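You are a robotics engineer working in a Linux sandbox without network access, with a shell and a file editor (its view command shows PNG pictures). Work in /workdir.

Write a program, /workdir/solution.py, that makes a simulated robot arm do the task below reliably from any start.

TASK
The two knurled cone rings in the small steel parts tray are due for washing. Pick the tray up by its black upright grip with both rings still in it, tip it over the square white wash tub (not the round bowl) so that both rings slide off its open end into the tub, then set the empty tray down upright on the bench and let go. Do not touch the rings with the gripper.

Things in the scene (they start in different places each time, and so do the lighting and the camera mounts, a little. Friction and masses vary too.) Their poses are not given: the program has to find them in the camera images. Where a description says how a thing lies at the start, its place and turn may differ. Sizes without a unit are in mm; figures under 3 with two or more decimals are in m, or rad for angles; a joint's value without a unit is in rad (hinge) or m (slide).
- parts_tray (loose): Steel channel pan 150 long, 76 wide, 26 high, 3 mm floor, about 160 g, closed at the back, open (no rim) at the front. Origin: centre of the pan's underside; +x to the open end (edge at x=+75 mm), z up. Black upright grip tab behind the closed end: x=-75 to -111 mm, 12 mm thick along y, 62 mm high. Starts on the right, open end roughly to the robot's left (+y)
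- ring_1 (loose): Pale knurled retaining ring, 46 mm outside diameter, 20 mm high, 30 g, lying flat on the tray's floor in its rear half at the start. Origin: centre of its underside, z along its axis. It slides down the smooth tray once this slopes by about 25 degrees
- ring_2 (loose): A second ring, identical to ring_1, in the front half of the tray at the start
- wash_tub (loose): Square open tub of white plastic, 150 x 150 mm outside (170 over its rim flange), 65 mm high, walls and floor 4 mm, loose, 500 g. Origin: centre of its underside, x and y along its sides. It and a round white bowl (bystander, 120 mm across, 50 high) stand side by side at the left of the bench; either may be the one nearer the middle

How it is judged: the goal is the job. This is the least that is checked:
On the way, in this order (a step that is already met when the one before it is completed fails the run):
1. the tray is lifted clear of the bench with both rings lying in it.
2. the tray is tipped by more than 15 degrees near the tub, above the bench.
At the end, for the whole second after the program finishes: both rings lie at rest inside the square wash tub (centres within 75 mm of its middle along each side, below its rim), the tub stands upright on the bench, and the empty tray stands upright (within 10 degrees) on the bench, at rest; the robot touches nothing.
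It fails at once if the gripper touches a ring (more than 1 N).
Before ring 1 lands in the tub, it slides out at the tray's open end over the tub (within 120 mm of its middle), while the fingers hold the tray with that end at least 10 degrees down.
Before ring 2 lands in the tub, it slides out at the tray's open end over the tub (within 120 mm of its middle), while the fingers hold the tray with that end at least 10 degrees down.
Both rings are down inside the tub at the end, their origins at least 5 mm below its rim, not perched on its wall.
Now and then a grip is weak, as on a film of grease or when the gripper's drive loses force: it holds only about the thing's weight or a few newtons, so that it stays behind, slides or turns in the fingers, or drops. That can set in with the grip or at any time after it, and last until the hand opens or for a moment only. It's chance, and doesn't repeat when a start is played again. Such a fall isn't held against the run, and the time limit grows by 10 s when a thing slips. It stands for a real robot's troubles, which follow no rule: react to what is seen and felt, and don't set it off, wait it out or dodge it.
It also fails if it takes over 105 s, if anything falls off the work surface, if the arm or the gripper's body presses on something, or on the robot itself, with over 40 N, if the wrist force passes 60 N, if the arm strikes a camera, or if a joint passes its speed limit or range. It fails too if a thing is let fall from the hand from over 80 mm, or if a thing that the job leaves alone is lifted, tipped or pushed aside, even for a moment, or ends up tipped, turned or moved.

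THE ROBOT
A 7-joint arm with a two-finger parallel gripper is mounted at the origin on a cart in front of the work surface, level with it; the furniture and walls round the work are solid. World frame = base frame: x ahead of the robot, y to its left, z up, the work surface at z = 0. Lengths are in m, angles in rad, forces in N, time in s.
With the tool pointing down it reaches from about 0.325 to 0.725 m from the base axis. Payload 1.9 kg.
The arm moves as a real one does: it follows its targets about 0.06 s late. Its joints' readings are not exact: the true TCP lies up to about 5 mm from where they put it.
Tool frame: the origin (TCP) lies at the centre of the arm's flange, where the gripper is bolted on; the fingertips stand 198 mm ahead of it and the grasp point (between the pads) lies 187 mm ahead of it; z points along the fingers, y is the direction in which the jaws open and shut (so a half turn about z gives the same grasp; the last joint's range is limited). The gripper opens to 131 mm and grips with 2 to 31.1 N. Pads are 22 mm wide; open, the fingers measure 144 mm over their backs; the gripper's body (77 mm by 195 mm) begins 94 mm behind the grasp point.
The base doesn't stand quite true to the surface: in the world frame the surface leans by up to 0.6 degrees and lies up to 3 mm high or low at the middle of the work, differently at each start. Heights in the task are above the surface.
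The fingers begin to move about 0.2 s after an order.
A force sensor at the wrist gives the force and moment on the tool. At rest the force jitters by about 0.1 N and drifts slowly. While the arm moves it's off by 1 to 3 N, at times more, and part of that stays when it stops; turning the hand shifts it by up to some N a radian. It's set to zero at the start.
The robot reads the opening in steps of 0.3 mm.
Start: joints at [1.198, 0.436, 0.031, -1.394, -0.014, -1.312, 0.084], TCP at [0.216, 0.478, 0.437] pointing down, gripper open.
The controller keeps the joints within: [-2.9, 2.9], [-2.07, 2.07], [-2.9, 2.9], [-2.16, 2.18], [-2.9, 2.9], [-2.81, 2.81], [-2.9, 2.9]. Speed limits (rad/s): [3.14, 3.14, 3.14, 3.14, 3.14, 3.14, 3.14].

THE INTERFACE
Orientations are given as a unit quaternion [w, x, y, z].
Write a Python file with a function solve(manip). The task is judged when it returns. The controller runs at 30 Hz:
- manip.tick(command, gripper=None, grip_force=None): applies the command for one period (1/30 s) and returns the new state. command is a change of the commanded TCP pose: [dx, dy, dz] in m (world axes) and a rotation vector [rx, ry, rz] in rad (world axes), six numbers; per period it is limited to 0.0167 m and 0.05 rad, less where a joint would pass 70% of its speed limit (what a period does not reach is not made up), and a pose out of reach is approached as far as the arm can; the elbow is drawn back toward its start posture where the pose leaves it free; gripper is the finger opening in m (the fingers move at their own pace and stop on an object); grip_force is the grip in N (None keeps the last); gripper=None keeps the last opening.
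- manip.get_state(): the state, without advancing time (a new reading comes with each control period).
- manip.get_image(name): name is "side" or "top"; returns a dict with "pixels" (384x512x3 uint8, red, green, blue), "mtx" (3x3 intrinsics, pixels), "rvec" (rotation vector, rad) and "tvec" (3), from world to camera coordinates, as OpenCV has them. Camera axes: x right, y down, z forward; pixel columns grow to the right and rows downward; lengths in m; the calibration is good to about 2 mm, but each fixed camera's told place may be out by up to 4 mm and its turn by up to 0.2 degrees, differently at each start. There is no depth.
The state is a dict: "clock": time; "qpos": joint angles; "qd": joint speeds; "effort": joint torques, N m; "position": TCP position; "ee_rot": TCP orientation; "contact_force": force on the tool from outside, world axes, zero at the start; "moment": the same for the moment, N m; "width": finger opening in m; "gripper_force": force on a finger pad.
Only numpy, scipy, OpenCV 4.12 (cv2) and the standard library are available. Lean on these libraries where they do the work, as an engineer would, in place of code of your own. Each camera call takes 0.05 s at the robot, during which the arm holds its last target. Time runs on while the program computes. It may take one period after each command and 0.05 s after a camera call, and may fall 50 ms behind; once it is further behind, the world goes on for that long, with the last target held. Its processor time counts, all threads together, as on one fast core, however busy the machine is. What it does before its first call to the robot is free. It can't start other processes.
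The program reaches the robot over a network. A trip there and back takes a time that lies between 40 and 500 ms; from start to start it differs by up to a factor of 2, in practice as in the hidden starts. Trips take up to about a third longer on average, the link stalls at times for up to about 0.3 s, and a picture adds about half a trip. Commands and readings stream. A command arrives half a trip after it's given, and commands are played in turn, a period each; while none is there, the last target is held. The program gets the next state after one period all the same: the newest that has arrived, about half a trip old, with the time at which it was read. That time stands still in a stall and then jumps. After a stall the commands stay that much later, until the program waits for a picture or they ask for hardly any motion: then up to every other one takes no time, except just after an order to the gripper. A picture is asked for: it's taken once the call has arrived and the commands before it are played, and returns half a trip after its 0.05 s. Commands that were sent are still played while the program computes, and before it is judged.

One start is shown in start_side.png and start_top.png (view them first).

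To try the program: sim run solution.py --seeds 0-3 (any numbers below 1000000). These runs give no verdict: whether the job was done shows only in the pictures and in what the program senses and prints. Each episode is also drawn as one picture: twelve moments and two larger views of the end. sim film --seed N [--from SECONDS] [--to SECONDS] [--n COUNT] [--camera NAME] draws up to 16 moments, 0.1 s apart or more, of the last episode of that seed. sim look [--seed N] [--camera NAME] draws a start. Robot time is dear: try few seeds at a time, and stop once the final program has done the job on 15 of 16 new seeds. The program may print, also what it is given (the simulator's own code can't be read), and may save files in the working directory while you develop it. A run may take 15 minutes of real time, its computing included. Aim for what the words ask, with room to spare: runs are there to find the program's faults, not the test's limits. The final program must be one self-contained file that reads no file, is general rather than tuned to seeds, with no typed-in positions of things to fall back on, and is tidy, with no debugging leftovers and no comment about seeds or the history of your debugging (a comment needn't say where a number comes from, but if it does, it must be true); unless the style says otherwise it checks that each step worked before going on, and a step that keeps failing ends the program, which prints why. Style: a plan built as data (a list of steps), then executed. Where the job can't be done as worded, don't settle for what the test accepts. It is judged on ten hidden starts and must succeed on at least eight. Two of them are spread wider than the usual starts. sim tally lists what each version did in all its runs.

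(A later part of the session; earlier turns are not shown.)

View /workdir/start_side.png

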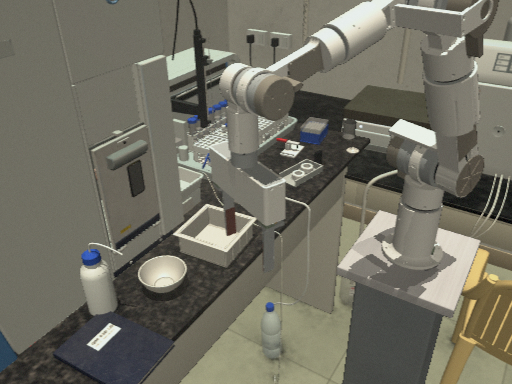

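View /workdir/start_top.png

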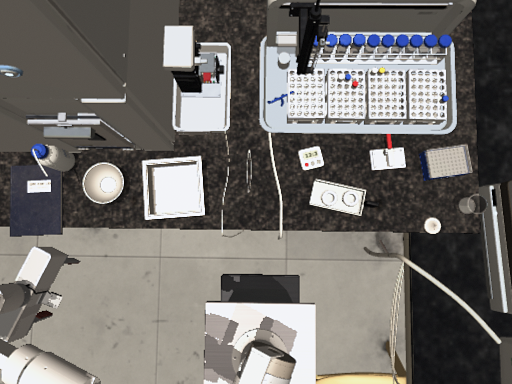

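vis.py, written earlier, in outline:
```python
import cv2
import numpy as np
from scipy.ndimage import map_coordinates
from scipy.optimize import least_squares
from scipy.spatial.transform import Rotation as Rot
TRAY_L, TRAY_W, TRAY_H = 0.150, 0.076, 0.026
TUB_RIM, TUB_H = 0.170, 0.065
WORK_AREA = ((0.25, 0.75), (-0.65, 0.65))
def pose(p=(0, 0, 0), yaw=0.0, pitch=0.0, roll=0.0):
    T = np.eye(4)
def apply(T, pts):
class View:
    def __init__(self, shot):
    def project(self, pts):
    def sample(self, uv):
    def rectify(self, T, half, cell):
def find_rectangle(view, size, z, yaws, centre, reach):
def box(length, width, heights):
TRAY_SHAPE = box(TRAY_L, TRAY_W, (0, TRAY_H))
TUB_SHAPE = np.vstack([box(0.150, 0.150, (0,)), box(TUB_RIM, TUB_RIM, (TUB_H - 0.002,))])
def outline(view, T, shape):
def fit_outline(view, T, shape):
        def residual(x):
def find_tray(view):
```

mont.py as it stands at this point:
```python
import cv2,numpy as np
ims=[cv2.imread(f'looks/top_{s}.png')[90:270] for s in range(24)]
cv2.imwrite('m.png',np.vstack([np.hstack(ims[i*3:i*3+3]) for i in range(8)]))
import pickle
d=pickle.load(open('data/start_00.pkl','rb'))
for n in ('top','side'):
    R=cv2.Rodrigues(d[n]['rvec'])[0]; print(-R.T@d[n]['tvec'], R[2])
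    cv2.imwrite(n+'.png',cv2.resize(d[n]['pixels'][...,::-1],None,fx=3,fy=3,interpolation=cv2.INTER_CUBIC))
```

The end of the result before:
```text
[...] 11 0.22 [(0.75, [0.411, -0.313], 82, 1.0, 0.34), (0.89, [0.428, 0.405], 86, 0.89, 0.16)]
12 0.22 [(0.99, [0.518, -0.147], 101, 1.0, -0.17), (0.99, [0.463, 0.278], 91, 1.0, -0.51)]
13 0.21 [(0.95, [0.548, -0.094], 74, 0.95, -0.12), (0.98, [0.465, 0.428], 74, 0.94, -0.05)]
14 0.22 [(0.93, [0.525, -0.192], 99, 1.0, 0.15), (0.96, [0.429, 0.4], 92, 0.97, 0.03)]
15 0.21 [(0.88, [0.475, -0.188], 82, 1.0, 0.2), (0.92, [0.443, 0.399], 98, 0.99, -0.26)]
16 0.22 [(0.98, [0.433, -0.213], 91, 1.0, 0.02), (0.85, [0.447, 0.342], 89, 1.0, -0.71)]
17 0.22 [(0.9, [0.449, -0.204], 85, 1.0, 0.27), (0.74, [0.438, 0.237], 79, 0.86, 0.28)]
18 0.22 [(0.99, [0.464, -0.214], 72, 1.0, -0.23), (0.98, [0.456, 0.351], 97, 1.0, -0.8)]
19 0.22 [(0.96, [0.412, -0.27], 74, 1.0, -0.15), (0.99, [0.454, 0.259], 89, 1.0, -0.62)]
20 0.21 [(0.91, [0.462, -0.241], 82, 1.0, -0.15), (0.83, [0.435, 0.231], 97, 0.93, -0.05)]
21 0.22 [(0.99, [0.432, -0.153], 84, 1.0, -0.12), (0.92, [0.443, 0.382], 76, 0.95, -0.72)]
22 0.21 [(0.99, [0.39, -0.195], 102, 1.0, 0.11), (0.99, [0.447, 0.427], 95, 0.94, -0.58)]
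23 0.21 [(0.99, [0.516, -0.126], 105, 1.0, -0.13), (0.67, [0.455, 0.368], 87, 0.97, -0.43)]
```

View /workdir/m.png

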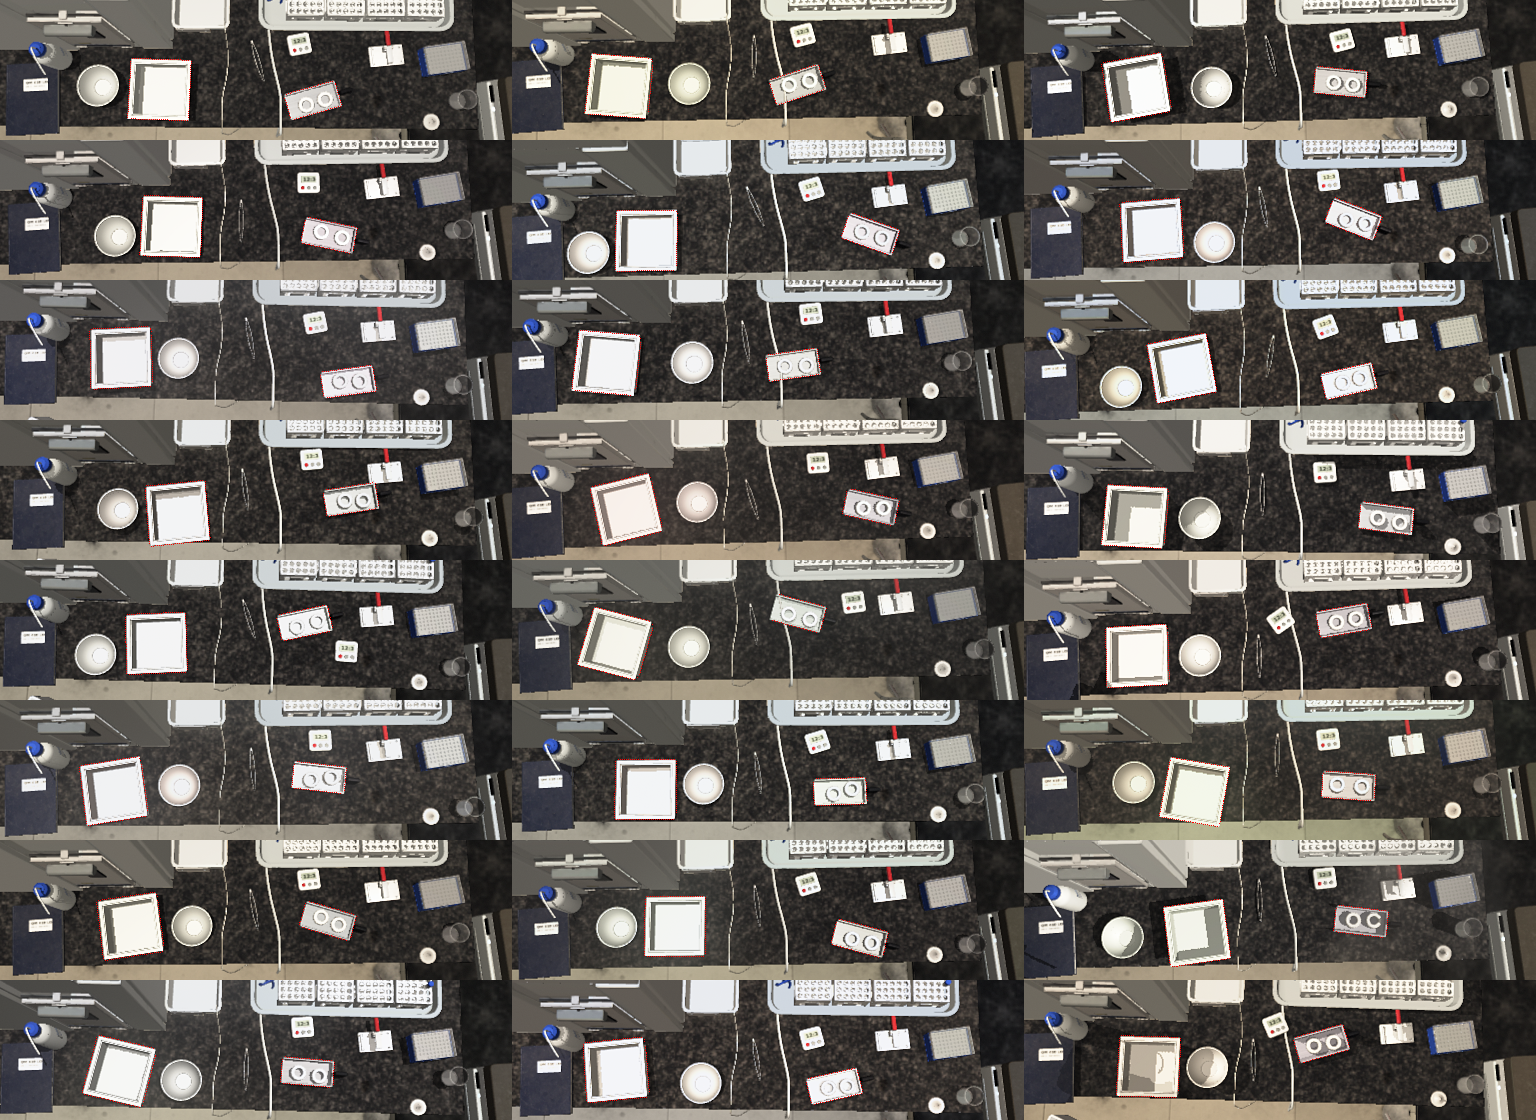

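```bash
cd /workdir; cat vis.py > exp1.py; cat >> exp1.py <<'E'

import pickle
GRASP=0.187
class Arm:
    def __init__(s,m):
        s.m=m; s.log=[]; s.pics=[]; s.tag=''; s.grip=None
        s.st=m.get_state()
        s.tool=pose((0,0,GRASP),np.pi,0,np.pi)
        s.cmd=s.tcp()
    def tcp(s):
        T=np.eye(4); T[:3,:3]=Rot.from_quat(s.st['ee_rot'],scalar_first=True).as_matrix(); T[:3,3]=s.st['position']; return T
    def hand(s): return s.tcp()@np.linalg.inv(s.tool)
    def tick(s,T=None):
        T=s.cmd if T is None else T
        d=np.r_[T[:3,3]-s.cmd[:3,3],Rot.from_matrix(T[:3,:3]@s.cmd[:3,:3].T).as_rotvec()]
        s.st=s.m.tick(d,gripper=s.grip,grip_force=31.1); s.cmd=T
        s.log.append(dict(s.st,tag=s.tag,cmd=T))
    def move(s,H,v=0.25,w=0.8,tmin=0.6):
        A=s.cmd@np.linalg.inv(s.tool)
        r=Rot.from_matrix(H[:3,:3]@A[:3,:3].T).as_rotvec(); d=H[:3,3]-A[:3,3]
        n=int(30*max(tmin,1.57*np.linalg.norm(d)/v,1.57*np.linalg.norm(r)/w))
        for i in range(1,n+1):
            u=(1-np.cos(np.pi*i/n))/2
            T=np.eye(4); T[:3,3]=A[:3,3]+u*d; T[:3,:3]=Rot.from_rotvec(u*r).as_matrix()@A[:3,:3]
            s.tick(T@s.tool)
    def wait(s,t):
        for _ in range(int(t*30)): s.tick()
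    def err(s):
        T=s.tcp(); print(s.tag,'%.1f'%s.st['clock'],((T-s.cmd)[:3,3]*1e3).round(1),np.degrees(Rot.from_matrix(T[:3,:3]@s.cmd[:3,:3].T).as_rotvec()).round(2),s.st['qpos'].round(2),s.st['contact_force'].round(2),s.st['moment'].round(3),round(s.st['width'],4),round(s.st['gripper_force'],1))
    def pic(s):
        s.pics.append((s.tag,s.hand(),s.m.get_image('top'),s.m.get_image('side')))
def solve(m):
    a=Arm(m); a.pic(); v=View(a.pics[0][2])
    tray=find_tray(v)[1]; tub=find_tub(v)[1]
    name='data/e_%d_%d.pkl'%(tray[0,3]*1e3,-tray[1,3]*1e3); print(name)
    a.wait(.5); a.cmd=a.tcp(); a.err()
    def go(tag,H,wait=0.8,pic=False,**k):
        a.tag=tag; a.move(H,**k); a.wait(wait); a.err()
        if pic: a.pic()
    a.grip=0.042
    go('via',pose((0.40,0.15,0.22),np.radians(170)),wait=0,v=.35,w=1.0)
    go('above',tray@pose((-.097,0,.12)),v=.35,w=1.0)
    a.cmd=a.tcp()
    go('above2',tray@pose((-.097,0,.10)))
    go('down',tray@pose((-.097,0,.026)),v=.1,pic=True)
    go('nudge',tray@pose((-.086,0,.026)),v=.03)
    a.grip=0.0; a.tag='close'; a.wait(1.5); a.err()
    G=pose((-.086,0,.026))
    go('lift',tray@pose((0,0,.03))@G,v=.1,pic=True)
    yaw=np.arctan2(tub[1,0],tub[0,0])
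    lip=pose((-.075,0,0))
    go('carry',tub@pose((-.025,0,.10),0,-.1)@lip@G,v=.3,pic=True)
    go('tip',tub@pose((-.025,0,.065),0,.35)@lip@G,w=.5,wait=0)
    go('tip2',tub@pose((-.025,0,.058),0,.63)@lip@G,w=.3,pic=True,wait=1.2)
    go('untip',tub@pose((-.025,0,.10),0,0)@lip@G,w=.6,pic=True)
    go('back',tray@pose((0,0,.07))@G,v=.3)
    go('set',tray@pose((0,0,0))@G,v=.08)
    a.grip=.042; a.tag='open'; a.wait(1.2); a.err()
    go('up',tray@pose((-.095,0,.15)),v=.2)
    go('away',pose((.36,-.45,.2),1.57),pic=True)
    pickle.dump(dict(log=a.log,pics=a.pics,tray=tray,tub=tub),open(name,'wb'))
E
sim run exp1.py --seeds 0-1
```

```text
seed 0: ran (39.72 s, 0.1 s of it while the program computed)
  peaks (forces smoothed over 0.04 s; joint_speed as a share of its limit): {'wrist_N': 4.4, 'joint_speed': 0.38}
  printed:
    data/e_442_150.pkl
     1.3 [0. 0. 0.] [0. 0. 0.] [ 1.2   0.44  0.03 -1.39 -0.01 -1.31  0.08] [ 0.06 -0.14 -0.09] [-0.004 -0.014  0.   ] 0.1312 0.0
    via 3.4 [-12.2  19.9   3.3] [-0.04 -0.09  4.87] [ 0.77  0.33 -0.34 -1.68  0.11 -1.15  0.49] [-0.25 -0.81  0.31] [-0.046 -0.03  -0.003] 0.042 0.0
    above 6.0 [ 0.8 -0.2  0.2] [-0.05  0.13 -0.03] [-0.23  0.66 -0.29 -1.49  0.2  -1.02  0.73] [ 0.27 -1.1  -0.1 ] [-0.059  0.003 -0.014] 0.042 0.0
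    above2 7.5 [-0.1 -0.2 -0.1] [-0.    0.   -0.02] [-0.3   0.65 -0.17 -1.54  0.12 -0.96  0.79] [ 0.23 -1.16  0.05] [-0.057 -0.006 -0.022] 0.042 0.0
    down 9.4 [-0.1 -0.2 -0.1] [-0.    0.01 -0.02] [-0.36  0.73 -0.08 -1.62  0.07 -0.79  0.83] [ 0.17 -1.13  0.05] [-0.064  0.002 -0.008] 0.042 0.0
    nudge 11.7 [ 0. -0. -0.] [ 0.   -0.01 -0.01] [-0.36  0.72 -0.05 -1.66  0.05 -0.77  0.86] [ 0.01 -1.5  -0.02] [-0.115 -0.003  0.001] 0.042 0.1
    close 13.2 [-0.1 -0.1 -0.1] [ 0.01 -0.   -0.03] [-0.37  0.71 -0.04 -1.66  0.03 -0.77  0.88] [ 0.34 -1.02 -0.79] [-0.037 -0.106 -0.033] 0.0119 30.9
    lift 14.6 [ 0.1 -0.2 -0. ] [ 0.   -0.01 -0.02] [-0.37  0.66 -0.03 -1.65  0.02 -0.84  0.88] [ 0.1  -1.15 -1.95] [-0.185 -0.047 -0.02 ] 0.0119 30.9
    carry 18.1 [-0.1 -0.2  0.1] [ 0.01 -0.   -0.03] [ 0.25  0.48 -0.03 -1.76  0.15 -0.88  1.73] [-0.11 -0.94 -1.88] [-0.278  0.005 -0.023] 0.0119 30.9
    tip 20.4 [ -0.9 -11.4  -1.7] [ 3.53 -0.05  0.1 ] [ 0.6   0.57 -0.14 -1.62 -0.2  -1.1   2.17] [ 0.09 -0.98 -1.73] [ 0.103 -0.009 -0.007] 0.0119 30.9
    tip2 23.1 [-0.  -0.1 -0. ] [ 0.   -0.02 -0.01] [ 0.77  0.73 -0.14 -1.41 -0.39 -1.44  2.38] [-0.11 -1.13 -0.86] [ 0.374 -0.011 -0.012] 0.0119 31.1
    untip 26.4 [-0.2 -0.4  0.3] [-0.01 -0.01 -0.02] [ 0.33  0.47 -0.04 -1.73  0.02 -0.94  1.87] [-0.18 -1.46 -1.39] [-0.151  0.013 -0.015] 0.0119 31.1
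    back 30.0 [ 0.3  0.7 -0.2] [ 0.04 -0.01  0.08] [-0.39  0.59 -0.   -1.62  0.   -0.93  0.9 ] [ 0.2  -0.73 -1.32] [-0.136 -0.024 -0.01 ] 0.0119 31.1
    set 32.2 [-0.  -0.3  0.2] [-0.02 -0.03 -0.01] [-0.39  0.7  -0.01 -1.67  0.   -0.77  0.9 ] [ 0.08 -1.69  2.67] [0.318 0.073 0.027] 0.0119 31.1
    open 33.4 [-0.3 -0.  -0.6] [ 0.03  0.06 -0.02] [-0.39  0.7  -0.01 -1.67  0.01 -0.77  0.9 ] [ 0.19 -0.95  0.39] [-0.07  -0.007 -0.008] 0.042 0.0
    up 35.1 [-0.2 -0.1 -0.1] [ 0.01  0.01 -0.02] [-0.4   0.54  0.   -1.54 -0.   -1.06  0.89] [ 0.4  -1.18 -0.18] [-0.063 -0.006 -0.008] 0.042 0.0
    away 37.4 [ 0.1 -0.  -0.1] [0.02 0.02 0.  ] [-0.83  0.6  -0.01 -1.28  0.   -1.26  0.74] [ 0.17 -1.42  0.23] [-0.076  0.005 -0.01 ] 0.042 0.0
seed 1: ran (38.68 s, 0.07 s of it while the program computed)
  peaks (forces smoothed over 0.04 s; joint_speed as a share of its limit): {'wrist_N': 5.77, 'joint_speed': 0.31}
  printed:
    data/e_454_89.pkl
     1.1 [0. 0. 0.] [0. 0. 0.] [ 1.2   0.44  0.03 -1.4  -0.01 -1.31  0.08] [-0.04  0.17  0.08] [ 0.002 -0.003  0.01 ] 0.1312 0.0
    via 3.2 [-7.3 11.9  8.6] [-0.17 -0.86  2.95] [ 0.75  0.32 -0.34 -1.67  0.11 -1.15  0.51] [ 0.34 -0.09 -0.57] [-0.036 -0.003  0.005] 0.042 0.0
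    above 5.7 [ 0.8 -0.3  7.1] [-0.87 -0.19 -0.05] [-0.09  0.63 -0.29 -1.53  0.19 -1.01  0.84] [-0.76  0.64  0.11] [-0.019  0.01  -0.01 ] 0.042 0.0
    above2 7.1 [-0.  -0.1 -0.1] [-0.    0.   -0.01] [-0.17  0.62 -0.17 -1.59  0.12 -0.94  0.89] [-0.32  0.76  0.24] [-0.029  0.008 -0.002] 0.042 0.0
    down 9.0 [-0.  -0.1 -0.1] [-0.    0.01 -0.01] [-0.23  0.72 -0.08 -1.66  0.08 -0.77  0.92] [-0.72  0.67  0.12] [-0.021 -0.003 -0.011] 0.042 0.0
    nudge 11.1 [ 0.   0.1 -0.1] [ 0.01 -0.    0.  ] [-0.23  0.7  -0.06 -1.69  0.06 -0.75  0.96] [-0.18  0.32  0.24] [-0.082 -0.035 -0.004] 0.042 0.1
    close 12.6 [ 0. -0. -0.] [ 0.01 -0.   -0.01] [-0.24  0.69 -0.05 -1.7   0.04 -0.75  0.97] [-0.06  0.95  0.58] [ 0.037  0.011 -0.034] 0.0119 31.1
    lift 14.0 [ 0.2 -0.1 -0. ] [-0.   -0.   -0.01] [-0.24  0.64 -0.04 -1.68  0.03 -0.82  0.98] [-0.29  0.65 -2.53] [-0.185 -0.041 -0.002] 0.0119 31.0
    carry 17.5 [ 0.1 -0.  -0.2] [-0.01  0.03 -0.01] [ 0.54  0.51 -0.04 -1.72  0.14 -0.86  2.08] [-0.45  0.63 -2.39] [-0.304  0.05  -0.005] 0.0119 31.0
    tip 19.6 [-1.2 -7.2 -1.9] [ 2.31 -0.16  0.05] [ 0.78  0.68 -0.08 -1.42 -0.17 -1.28  2.44] [-1.05  0.5  -2.22] [ 0.159 -0.016 -0.03 ] 0.0119 31.0
    tip2 22.2 [-0. -0. -0.] [ 0.01 -0.01 -0.01] [ 0.86  0.88 -0.03 -1.08 -0.34 -1.7   2.55] [-0.43  0.99 -1.94] [ 0.444 -0.043 -0.012] 0.0119 31.1
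    untip 25.4 [-0.  -0.1  0. ] [-0.   -0.   -0.01] [ 0.58  0.51 -0.02 -1.67  0.01 -0.96  2.22] [-0.33  0.89 -1.65] [-0.153  0.023 -0.011] 0.0119 31.1
    back 28.9 [ 0.  0. -0.] [ 0.   -0.    0.02] [-0.26  0.57 -0.01 -1.66  0.   -0.91  1.  ] [-0.55  0.51 -1.84] [-0.15  -0.031 -0.001] 0.0119 31.1
    set 31.0 [ 0.1 -0.2  0.1] [-0.02 -0.03 -0.01] [-0.26  0.69 -0.01 -1.71  0.01 -0.75  1.  ] [-0.06 -0.25  2.53] [0.172 0.212 0.028] 0.0119 31.1
    open 32.2 [-0.1  0.  -0.3] [ 0.02  0.04 -0.01] [-0.26  0.69 -0.01 -1.71  0.01 -0.75  0.99] [-0.81  0.45  0.29] [-0.031  0.004 -0.017] 0.042 0.0
    up 34.0 [-0.1 -0.1 -0. ] [ 0.    0.01 -0.01] [-0.28  0.51 -0.01 -1.58  0.01 -1.05  0.99] [-0.56  0.48  0.07] [-0.036  0.009 -0.006] 0.042 0.0
    away 36.7 [ 0.  -0.  -0.1] [0.01 0.01 0.  ] [-0.82  0.6  -0.01 -1.28  0.01 -1.26  0.74] [-0.53  0.62  0.11] [-0.024  0.013 -0.009] 0.042 0.0
seed 0 drawn, picture: /workdir/pics/film_4_0.png
seed 1 drawn, picture: /workdir/pics/film_4_1.png
2 run
```

View /workdir/pics/film_4_1.png

```bash
cd /workdir; python3 -c "import matplotlib; print(matplotlib.__version__)"; cat > show.py <<'E'
import sys,pickle
from vis import *
rows=[]
for f in sys.argv[1:]:
    d=pickle.load(open(f,'rb'))
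    for k in (2,3):
        row=[]
        for p in d['pics'][1:]:
            v=View(p[k]); c=apply(p[1],[.07,0,0]) if p[0]!='away' else d['tub'][:3,3]
            u=v.project(c); im=cv2.getRectSubPix(p[k]['pixels'][...,::-1].copy(),(100,100),(float(round(u[0]))+.5,float(round(u[1]))+.5))
            im=cv2.resize(im,None,fx=3,fy=3,interpolation=cv2.INTER_CUBIC); cv2.putText(im,p[0],(5,15),0,.5,(0,255,255)); row.append(im)
        rows.append(np.hstack(row))
cv2.imwrite('m.png',np.vstack(rows))
E
python3 show.py data/e_*.pkl
```

View /workdir/m.png

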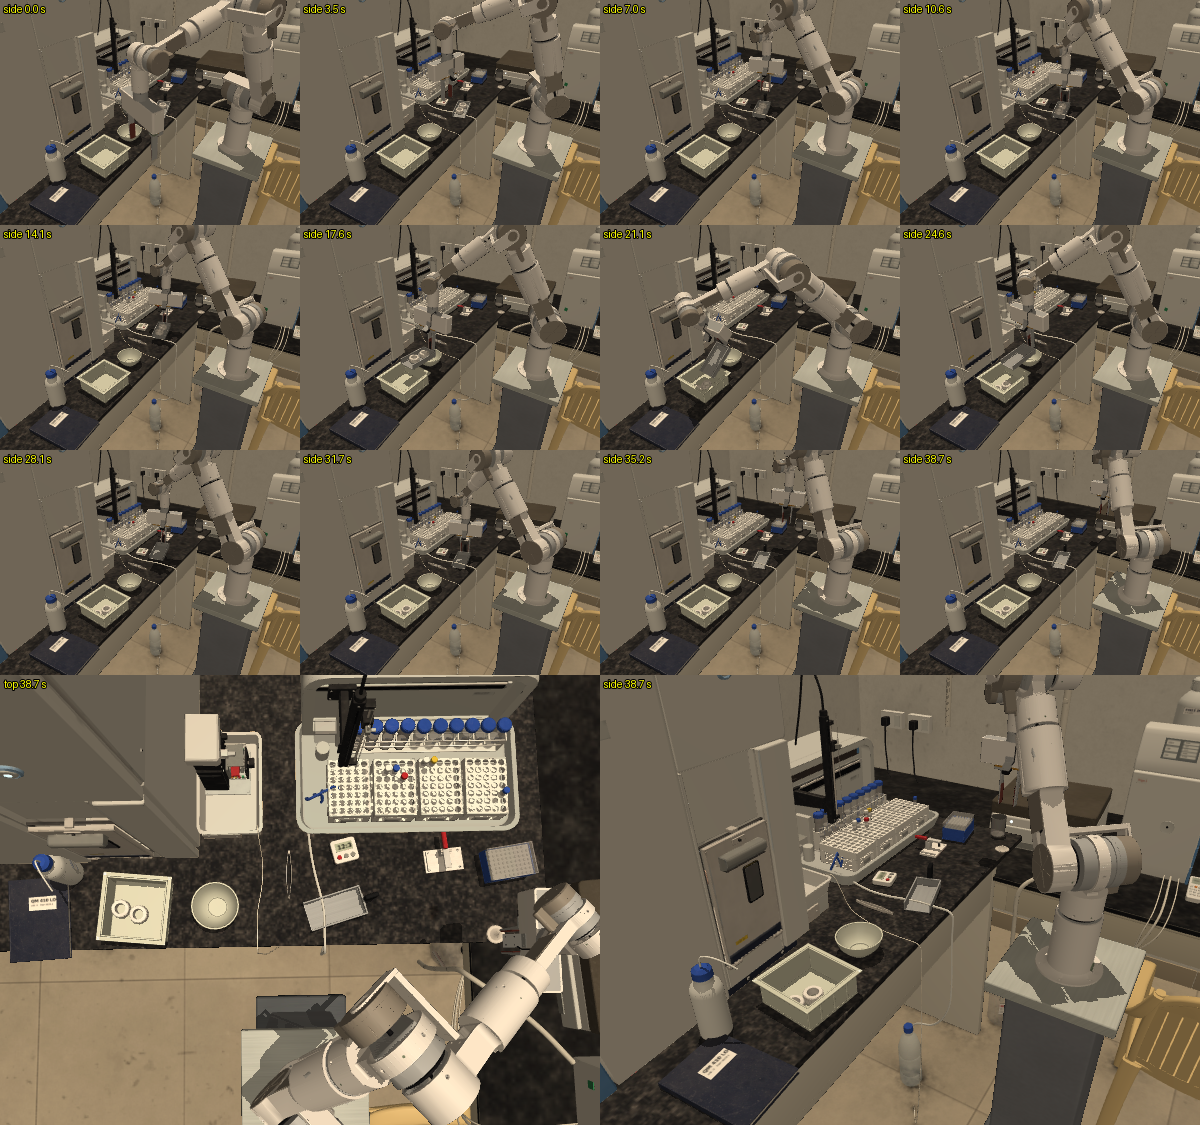

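```text
Traceback (most recent call last):
  File "<string>", line 1, in <module>
    import matplotlib; print(matplotlib.__version__)
    ^^^^^^^^^^^^^^^^^
ModuleNotFoundError: No module named 'matplotlib'
```

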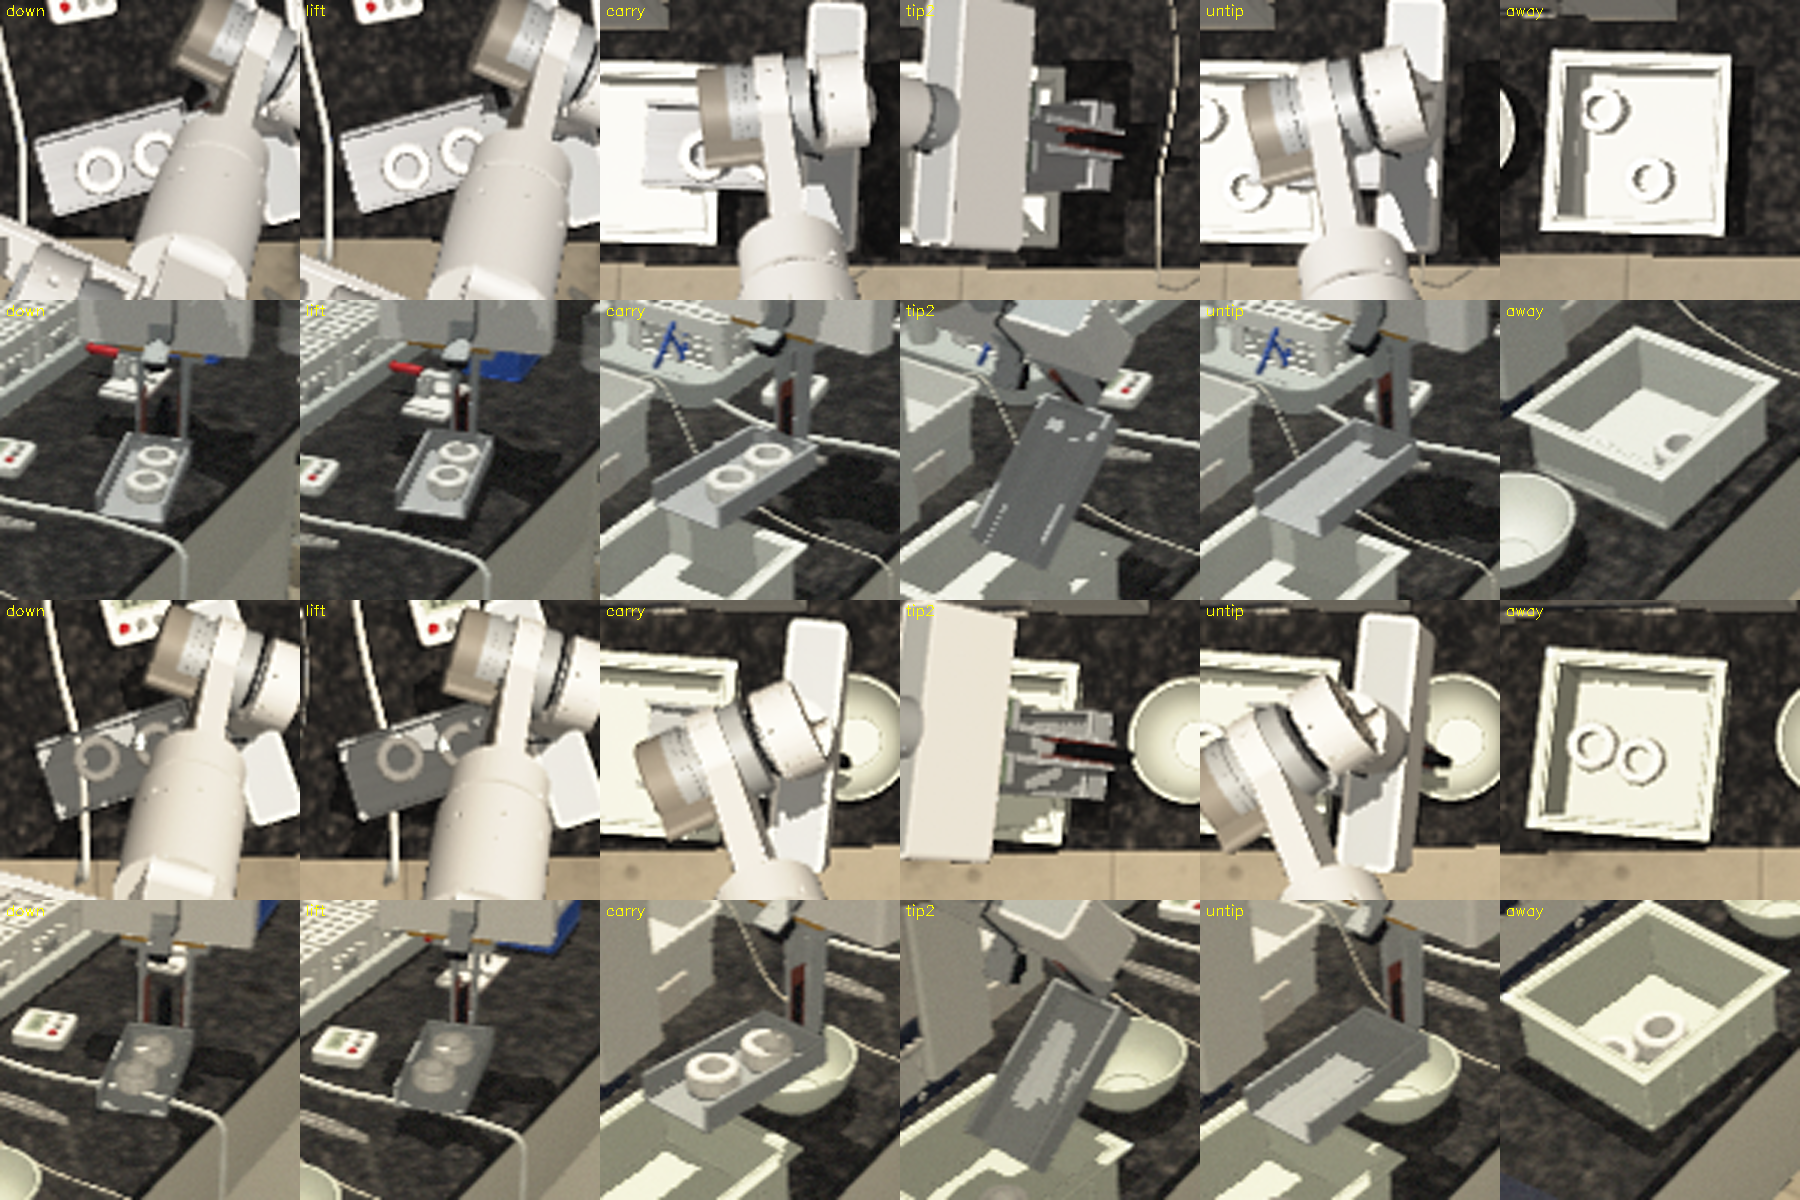

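```bash
cd /workdir; cat > plot.py <<'E'
import sys,pickle
from vis import *
def plot(f,t0=None,t1=None):
    d=pickle.load(open(f,'rb')); L=d['log']
    L=[l for l in L if (t0 is None or t0<=l['clock']<=t1)]
    t=np.array([l['clock'] for l in L]); R=Rot.from_quat([l['ee_rot'] for l in L],scalar_first=True)
    F=np.array([l['contact_force'] for l in L]); M=np.array([l['moment'] for l in L])
    Ft=R.inv().apply(F); Mt=R.inv().apply(M)
    Mg=Mt-np.cross([0,0,.187],Ft)
    ch=[('F world',F,4),('M tool',Mt,.5),('M grasp',Mg,.5),('grip/w/z',np.array([[l['gripper_force'],l['width']*1e3,(l['position'][2]-.187)*100] for l in L])-20,22)]
    W,H=1600,170; im=np.full((H*len(ch),W,3),255,np.uint8); X=(t-t[0])/(t[-1]-t[0])*(W-1)
    for k,(n,a,s) in enumerate(ch):
        y0=H*k+H//2; cv2.line(im,(0,y0),(W,y0),(180,)*3); cv2.line(im,(0,H*k),(W,H*k),(0,)*3); cv2.putText(im,f'{n} +-{s}',(2,H*k+30),0,.45,0)
        for j,c in enumerate([(0,0,255),(0,160,0),(255,0,0)]):
            cv2.polylines(im,[np.c_[X,y0-np.clip(a[:,j]/s,-1,1)*H/2].astype(np.int32)],False,c)
    for i in range(1,len(L)):
        if L[i]['tag']!=L[i-1]['tag']:
            cv2.line(im,(int(X[i]),0),(int(X[i]),9999),(200,)*3); cv2.putText(im,'%s %.1f'%(L[i]['tag'][:7],t[i]),(int(X[i]),12+(i%2)*H),0,.4,0)
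    return im
if __name__=='__main__':
    a=sys.argv[1:]
    cv2.imwrite('p.png',np.vstack([plot(x.split(':')[0],*map(float,x.split(':')[1:])) for x in a]))
E
python3 plot.py data/e_*.pkl
cat > tri.py <<'E'
from vis import *
import pickle
d=pickle.load(open('data/start_00.pkl','rb')); a,b=View(d['top']),View(d['side'])
for n,p,q in [('handle R',(245,420),(405,425)),('handle L',(97,420),(300,485)),('cap',(78,467),(240,745)),('spout',(105,545),(333,747)),('pillar',(345,312),(462,148)),('pillar2',(210,315),(385,178)),('doorL',(42,380),(243,440))]:
    X=cv2.triangulatePoints(a.K@np.c_[a.R,a.t],b.K@np.c_[b.R,b.t],np.array(p)/3.,np.array(q)/3.).ravel(); X=X[:3]/X[3]; print(n,X.round(3),(a.project(X)*3-p).round())
E
python3 tri.py
```

View /workdir/p.png

```text
handle R [0.559 0.386 0.34 ] [0. 0.]
handle L [0.56  0.495 0.339] [2. 3.]
cap [0.556 0.592 0.169] [0. 0.]
spout [0.488 0.564 0.177] [-0. -0.]
pillar [0.588 0.26  0.519] [1. 1.]
pillar2 [0.589 0.343 0.517] [1. 1.]
doorL [0.582 0.516 0.378] [1. 2.]
```

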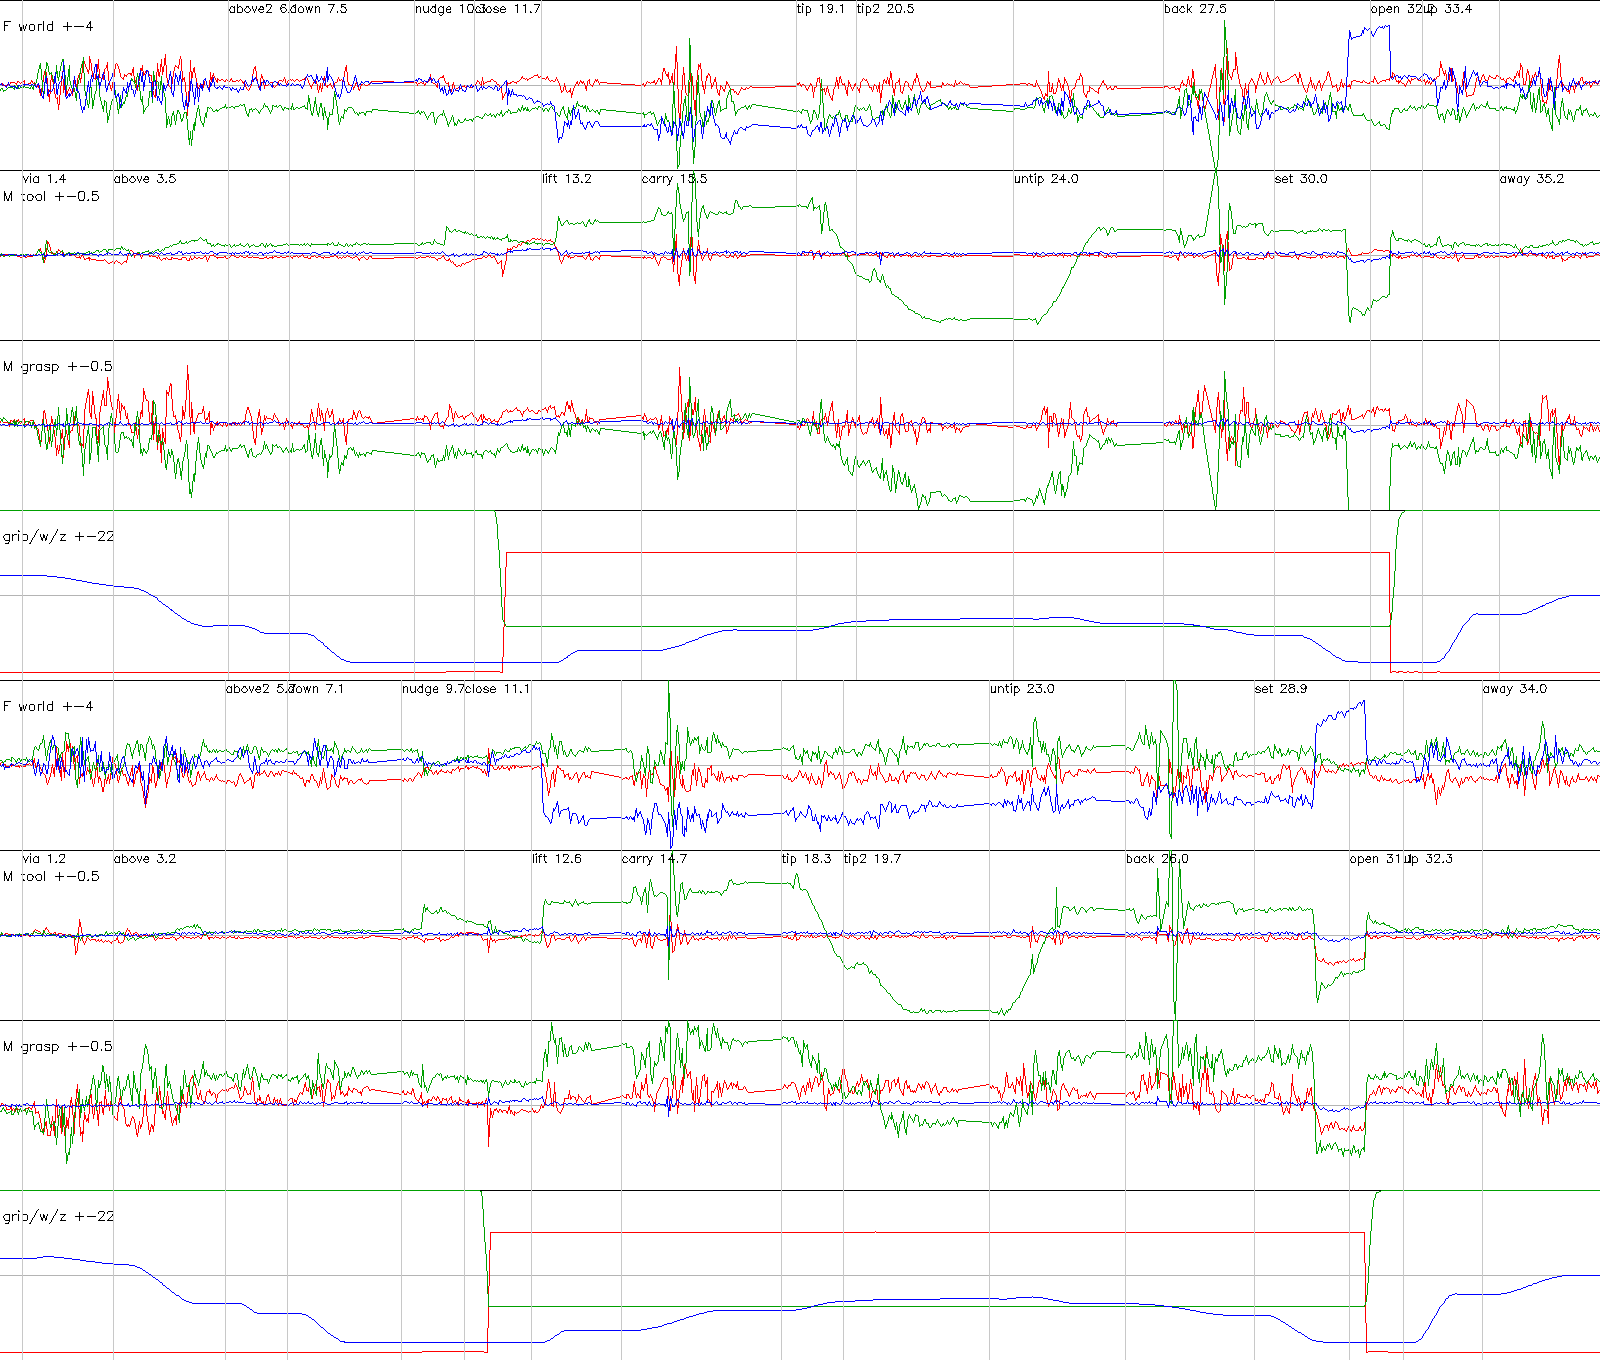

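```bash
cd /workdir; cat > a.py <<'E'
import pickle,glob
from vis import *
for f in sorted(glob.glob('data/e_*')):
    d=pickle.load(open(f,'rb')); Ti=np.linalg.inv(d['tray'])
    L=[l for l in d['log'] if l['tag']=='nudge']
    for l in L[:36:2]:
        R=Rot.from_quat(l['ee_rot'],scalar_first=True)
        print('%.2f'%l['clock'],(apply(Ti,l['position'])*1e3).round(1),(apply(Ti,l['cmd'][:3,3])*1e3).round(1)[0],R.inv().apply(l['moment']).round(3))
    v=View(d['pics'][-1][2]); print(find_tray(v)[1][:2,3]-d['tray'][:2,3])
    L=d['log']; P=np.array([l['position'] for l in L]); C=np.array([l['cmd'][:3,3] for l in L])
    print('lag',np.argmin([np.median(np.linalg.norm(P[k:]-C[:len(C)-k],axis=1)[20:150]) for k in range(30)])/30)
    for l in [l for l in d['log'] if l['tag']=='back'][20:60]: print('%.2f'%l['clock'],l['moment'][0].round(2),end=' | ')
    print()
E
python3 a.py
```

```text
10.34 [-9.72e+01  2.00e-01  2.13e+02] -96.9 [-0.014  0.066  0.006]
10.41 [-9.72e+01  2.00e-01  2.13e+02] -96.3 [-0.02   0.061  0.015]
10.47 [-9.72e+01  2.00e-01  2.13e+02] -95.0 [-0.008  0.062  0.016]
10.53 [-9.72e+01  2.00e-01  2.13e+02] -93.4 [-0.017  0.071  0.007]
10.57 [-9.72e+01  2.00e-01  2.13e+02] -91.5 [-0.017  0.068  0.009]
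10.68 [-9.680e+01  1.000e-01  2.129e+02] -89.6 [-0.015  0.073  0.009]
10.73 [-96.1   0.3 212.9] -88.0 [-0.014  0.059  0.008]
10.81 [-95.5   0.5 212.9] -86.7 [-0.013  0.09   0.013]
10.86 [-94.3   0.7 212.9] -86.1 [-0.03   0.068  0.014]
10.94 [-91.7   0.4 213. ] -86.0 [-0.019  0.06   0.011]
11.00 [-8.98e+01  2.00e-01  2.13e+02] -86.0 [-0.005  0.058  0.014]
11.07 [-8.800e+01  1.000e-01  2.131e+02] -86.0 [-0.031  0.168 -0.001]
11.14 [-8.700e+01  2.000e-01  2.132e+02] -86.0 [-0.02   0.139 -0.005]
11.20 [-8.630e+01  2.000e-01  2.131e+02] -86.0 [-0.04   0.136  0.004]
11.26 [-8.610e+01  1.000e-01  2.131e+02] -86.0 [-0.053  0.147 -0.008]
11.31 [-86.  -0. 213.] -86.0 [-0.067  0.139  0.005]
11.40 [-8.59e+01 -2.00e-01  2.13e+02] -86.0 [-0.067  0.138 -0.004]
11.47 [-8.59e+01 -1.00e-01  2.13e+02] -86.0 [-0.058  0.129  0.01 ]
[0.00234357 0.0030793 ]
lag 0.3333333333333333
28.14 -0.1 | 28.15 -0.1 | 28.17 -0.08 | 28.20 -0.1 | 28.23 -0.11 | 28.27 -0.12 | 28.30 -0.1 | 28.32 -0.11 | 28.35 -0.11 | 28.42 -0.12 | 28.42 -0.12 | 28.42 -0.12 | 28.42 -0.12 | 28.42 -0.12 | 28.42 -0.12 | 28.42 -0.12 | 28.67 -0.61 | 28.69 -0.68 | 28.73 -0.4 | 28.77 0.06 | 28.81 0.05 | 28.83 -0.05 | 28.87 0.28 | 28.90 0.23 | 28.93 0.08 | 28.96 -0.22 | 28.98 -0.31 | 29.02 -0.25 | 29.07 -0.13 | 29.11 -0.12 | 29.12 -0.13 | 29.14 -0.16 | 29.18 -0.17 | 29.24 -0.17 | 29.27 -0.16 | 29.31 -0.17 | 29.34 -0.16 | 29.38 -0.17 | 29.41 -0.17 | 29.42 -0.18 | 
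9.71 [-9.71e+01  1.00e-01  2.13e+02] -96.9 [-0.024  0.03   0.007]
9.78 [-9.71e+01  1.00e-01  2.13e+02] -96.3 [-0.015  0.028  0.019]
9.84 [-9.71e+01  1.00e-01  2.13e+02] -95.0 [-0.014  0.024  0.012]
9.93 [-9.71e+01  1.00e-01  2.13e+02] -93.4 [-0.015  0.027  0.018]
9.97 [-9.700e+01  1.000e-01  2.129e+02] -91.5 [-0.003  0.029  0.011]
10.06 [-9.620e+01  2.000e-01  2.129e+02] -89.6 [-0.009  0.03   0.009]
10.13 [-95.1   0.5 212.9] -88.0 [-0.025  0.036  0.011]
10.19 [-93.5   0.5 213. ] -86.7 [-0.033  0.111 -0.007]
10.26 [-91.8   0.4 213.1] -86.1 [-0.021  0.138  0.   ]
10.29 [-90.8   0.4 213.1] -86.0 [-0.032  0.156  0.002]
10.38 [-8.800e+01  1.000e-01  2.131e+02] -86.0 [-0.025  0.128  0.008]
10.47 [-86.5  -0.  213.1] -86.0 [-0.016  0.136  0.005]
10.53 [-86.1  -0.  213.1] -86.0 [-0.019  0.129  0.004]
10.59 [-8.60e+01 -1.00e-01  2.13e+02] -86.0 [-0.036  0.163  0.003]
10.64 [-8.58e+01 -2.00e-01  2.13e+02] -86.0 [-0.025  0.14   0.002]
10.72 [-8.58e+01 -2.00e-01  2.13e+02] -86.0 [-0.027  0.136 -0.002]
10.78 [-8.58e+01 -2.00e-01  2.13e+02] -86.0 [-0.026  0.13   0.003]
10.86 [-8.58e+01 -2.00e-01  2.13e+02] -86.0 [-0.013  0.115 -0.006]
[-0.00282064  0.00760277]
lag 0.26666666666666666
26.68 -0.11 | 26.72 -0.11 | 26.74 -0.39 | 26.77 -0.18 | 26.80 -0.02 | 26.80 -0.02 | 26.80 -0.02 | 26.80 -0.02 | 26.94 -0.2 | 26.98 -0.17 | 27.01 -0.61 | 27.04 -0.66 | 27.07 -0.3 | 27.10 0.35 | 27.13 0.63 | 27.18 0.06 | 27.20 -0.24 | 27.23 -0.44 | 27.27 -0.22 | 27.29 -0.17 | 27.32 -0.04 | 27.38 -0.12 | 27.40 -0.16 | 27.43 -0.2 | 27.48 -0.16 | 27.52 -0.15 | 27.55 -0.14 | 27.57 -0.16 | 27.61 -0.17 | 27.63 -0.17 | 27.68 -0.18 | 27.71 -0.17 | 27.74 -0.17 | 27.77 -0.18 | 27.81 -0.17 | 27.84 -0.18 | 27.87 -0.17 | 27.90 -0.17 | 27.94 -0.19 | 27.97 -0.19 |
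```

```bash
cd /workdir; cat >> vis.py <<'E'

def circles(view, T, half, radii, count, apart, z=0):
    cell = 0.0015
    img, n = view.rectify(T @ pose((0, 0, z)), np.add(half, max(radii) + 0.006), cell)
    img = cv2.GaussianBlur(np.log(img + 10), (0, 0), 0.8)
    g = cv2.Sobel(img, -1, 0, 1) / 8 + 1j * cv2.Sobel(img, -1, 1, 0) / 8
    field = g ** 2 / (np.abs(g) ** 2 + 0.015 ** 2)
    m = int(max(radii) / cell) + 4
    x, y = np.mgrid[-m:m + 1, -m:m + 1] * cell
    band = sum(np.exp(-((np.hypot(x, y) - r) / 0.0025) ** 2) for r in radii)
    kernel = band / band.sum() * np.exp(2j * np.arctan2(y, x))
    score = sum(cv2.filter2D(f(field).astype(np.float32), -1, f(kernel)) for f in (np.real, np.imag))[m:-m, m:-m]
    found = []
    for _ in range(count):
        i = np.unravel_index(score.argmax(), score.shape)
        found.append((float(score[i]), apply(T, [*((i - n + m) * cell), 0])))
        cv2.circle(score, (int(i[1]), int(i[0])), int(apart / cell), -1, -1)
    return found
E
cat > tr.py <<'E'
from vis import *
import pickle,glob
d=pickle.load(open('data/start_00.pkl','rb'))
f=lambda r:[round(s,2) for s,_ in r]
for s in range(24):
    sh=dict(d['top']); im=cv2.imread(f'looks/top_{s}.png'); sh['pixels']=im[...,::-1].copy()
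    v=View(sh); tray=find_tray(v)[1]; tub=find_tub(v)[1]
    b=circles(v,pose(tub[:3,3]),(.1,.3),[.059],2,.05,.05)
    print(s,f(circles(v,tray,(.06,.016),[.013,.023],3,.03,.021)),f(circles(v,tub,(.052,.052),[.013,.023],2,.03,.022)),f(b),(b[0][1]-tub[:3,3]).round(3))
for n in glob.glob('data/e_*'):
    d=pickle.load(open(n,'rb')); v=View(d['pics'][-1][2]); tray=find_tray(v)[1]; tub=find_tub(v)[1]
    print(f(circles(v,tray,(.06,.016),[.013,.023],3,.03,.021)),f(circles(v,tub,(.052,.052),[.013,.023],3,.03,.022)))
E
python3 tr.py
```

```text
0 [0.65, 0.62, 0.29] [0.24, 0.18] [0.91, 0.32] [0.015 0.177 0.   ]
1 [0.76, 0.61, 0.23] [0.24, 0.16] [0.91, 0.29] [ 0.003 -0.196  0.   ]
2 [0.69, 0.68, 0.22] [0.25, 0.2] [0.94, 0.37] [-0.003 -0.21   0.   ]
3 [0.65, 0.65, 0.23] [0.25, 0.21] [0.93, 0.36] [-0.023  0.162  0.   ]
4 [0.53, 0.49, 0.23] [0.26, 0.23] [0.9, 0.34] [-0.03   0.167  0.   ]
5 [0.53, 0.5, 0.24] [0.24, 0.21] [0.92, 0.4] [-0.036 -0.174  0.   ]
6 [0.54, 0.51, 0.25] [0.21, 0.2] [0.94, 0.37] [-0.003 -0.16   0.   ]
7 [0.5, 0.43, 0.24] [0.24, 0.2] [0.88, 0.31] [-0.003 -0.242  0.   ]
8 [0.48, 0.43, 0.24] [0.28, 0.17] [0.93, 0.3] [-0.049  0.174  0.   ]
9 [0.55, 0.53, 0.26] [0.22, 0.15] [0.93, 0.33] [0.017 0.171 0.   ]
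10 [0.7, 0.67, 0.27] [0.22, 0.17] [0.93, 0.37] [ 0.018 -0.198  0.   ]
11 [0.76, 0.71, 0.16] [0.29, 0.24] [0.92, 0.46] [-0.008 -0.18   0.   ]
12 [0.51, 0.44, 0.28] [0.25, 0.23] [0.93, 0.32] [-0.027  0.174  0.   ]
13 [0.57, 0.52, 0.21] [0.25, 0.21] [0.92, 0.31] [-0.014 -0.206  0.   ]
14 [0.78, 0.75, 0.23] [0.22, 0.22] [0.92, 0.32] [-0.002 -0.176  0.   ]
15 [0.56, 0.52, 0.22] [0.22, 0.17] [0.92, 0.26] [ 0.014 -0.183  0.   ]
16 [0.59, 0.47, 0.24] [0.26, 0.2] [0.93, 0.32] [ 0.014 -0.162  0.   ]
17 [0.64, 0.6, 0.15] [0.26, 0.19] [0.9, 0.33] [0.031 0.176 0.   ]
18 [0.68, 0.62, 0.24] [0.27, 0.2] [0.92, 0.44] [-0.002 -0.173  0.   ]
19 [0.58, 0.49, 0.25] [0.25, 0.2] [0.92, 0.32] [0.002 0.168 0.   ]
20 [0.79, 0.78, 0.31] [0.27, 0.18] [0.93, 0.45] [-0.009  0.212  0.   ]
21 [0.6, 0.6, 0.2] [0.27, 0.19] [0.93, 0.31] [-0.029 -0.173  0.   ]
22 [0.47, 0.44, 0.24] [0.27, 0.2] [0.94, 0.35] [-0.04  -0.239  0.   ]
23 [0.82, 0.8, 0.23] [0.25, 0.23] [0.94, 0.37] [-0.005 -0.164  0.   ]
[0.28, 0.24, 0.23] [0.57, 0.54, 0.26]
[0.29, 0.24, 0.23] [0.55, 0.52, 0.19]
```

```bash
cd /workdir; cat > tr2.py <<'E'
import vis,inspect
from vis import *
import pickle,glob
src=inspect.getsource(circles)
d=pickle.load(open('data/start_00.pkl','rb'))
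S=[]
for s in range(24):
    sh=dict(d['top']); sh['pixels']=cv2.imread(f'looks/top_{s}.png')[...,::-1].copy(); v=View(sh); S.append((v,find_tray(v)[1],find_tub(v)[1]))
for eps in (.004,.008,.015):
  for bl in (.5,1.0):
   for w in (.002,.0035):
    for rr in ([.013,.023],[.015,.024],[.012,.025]):
      exec(src.replace('0.015 **',f'{eps} **').replace('0.8)',f'{bl})').replace('0.0025',str(w)))
      a=[[c[0] for c in circles(v,tr,(.06,.016),rr,3,.03,.021)] for v,tr,tb in S]; b=[circles(v,tb,(.052,.052),rr,1,.03,.022)[0][0] for v,tr,tb in S]
      a=np.array(a); print(eps,bl,w,rr,a[:,1].min().round(2),a[:,2].max().round(2),np.max(b).round(2))
E
python3 tr2.py
```

```text
0.004 0.5 0.002 [0.013, 0.023] 0.55 0.32 0.33
0.004 0.5 0.002 [0.015, 0.024] 0.54 0.34 0.33
0.004 0.5 0.002 [0.012, 0.025] 0.48 0.3 0.32
0.004 0.5 0.0035 [0.013, 0.023] 0.5 0.28 0.31
0.004 0.5 0.0035 [0.015, 0.024] 0.53 0.3 0.32
0.004 0.5 0.0035 [0.012, 0.025] 0.46 0.26 0.3
0.004 1.0 0.002 [0.013, 0.023] 0.55 0.37 0.35
0.004 1.0 0.002 [0.015, 0.024] 0.54 0.37 0.36
0.004 1.0 0.002 [0.012, 0.025] 0.5 0.32 0.37
0.004 1.0 0.0035 [0.013, 0.023] 0.5 0.32 0.34
0.004 1.0 0.0035 [0.015, 0.024] 0.53 0.31 0.35
0.004 1.0 0.0035 [0.012, 0.025] 0.47 0.28 0.34
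0.008 0.5 0.002 [0.013, 0.023] 0.5 0.32 0.3
0.008 0.5 0.002 [0.015, 0.024] 0.49 0.32 0.31
0.008 0.5 0.002 [0.012, 0.025] 0.43 0.28 0.31
0.008 0.5 0.0035 [0.013, 0.023] 0.46 0.27 0.29
0.008 0.5 0.0035 [0.015, 0.024] 0.47 0.28 0.3
0.008 0.5 0.0035 [0.012, 0.025] 0.4 0.25 0.29
0.008 1.0 0.002 [0.013, 0.023] 0.51 0.36 0.32
0.008 1.0 0.002 [0.015, 0.024] 0.48 0.35 0.33
0.008 1.0 0.002 [0.012, 0.025] 0.45 0.31 0.36
0.008 1.0 0.0035 [0.013, 0.023] 0.47 0.31 0.31
0.008 1.0 0.0035 [0.015, 0.024] 0.46 0.3 0.32
0.008 1.0 0.0035 [0.012, 0.025] 0.41 0.27 0.33
0.015 0.5 0.002 [0.013, 0.023] 0.44 0.3 0.29
0.015 0.5 0.002 [0.015, 0.024] 0.4 0.3 0.29
0.015 0.5 0.002 [0.012, 0.025] 0.35 0.27 0.3
0.015 0.5 0.0035 [0.013, 0.023] 0.39 0.26 0.27
0.015 0.5 0.0035 [0.015, 0.024] 0.38 0.27 0.27
0.015 0.5 0.0035 [0.012, 0.025] 0.33 0.24 0.28
0.015 1.0 0.002 [0.013, 0.023] 0.43 0.34 0.3
0.015 1.0 0.002 [0.015, 0.024] 0.39 0.33 0.31
0.015 1.0 0.002 [0.012, 0.025] 0.34 0.3 0.34
0.015 1.0 0.0035 [0.013, 0.023] 0.4 0.29 0.29
0.015 1.0 0.0035 [0.015, 0.024] 0.38 0.28 0.29
0.015 1.0 0.0035 [0.012, 0.025] 0.32 0.26 0.31
```

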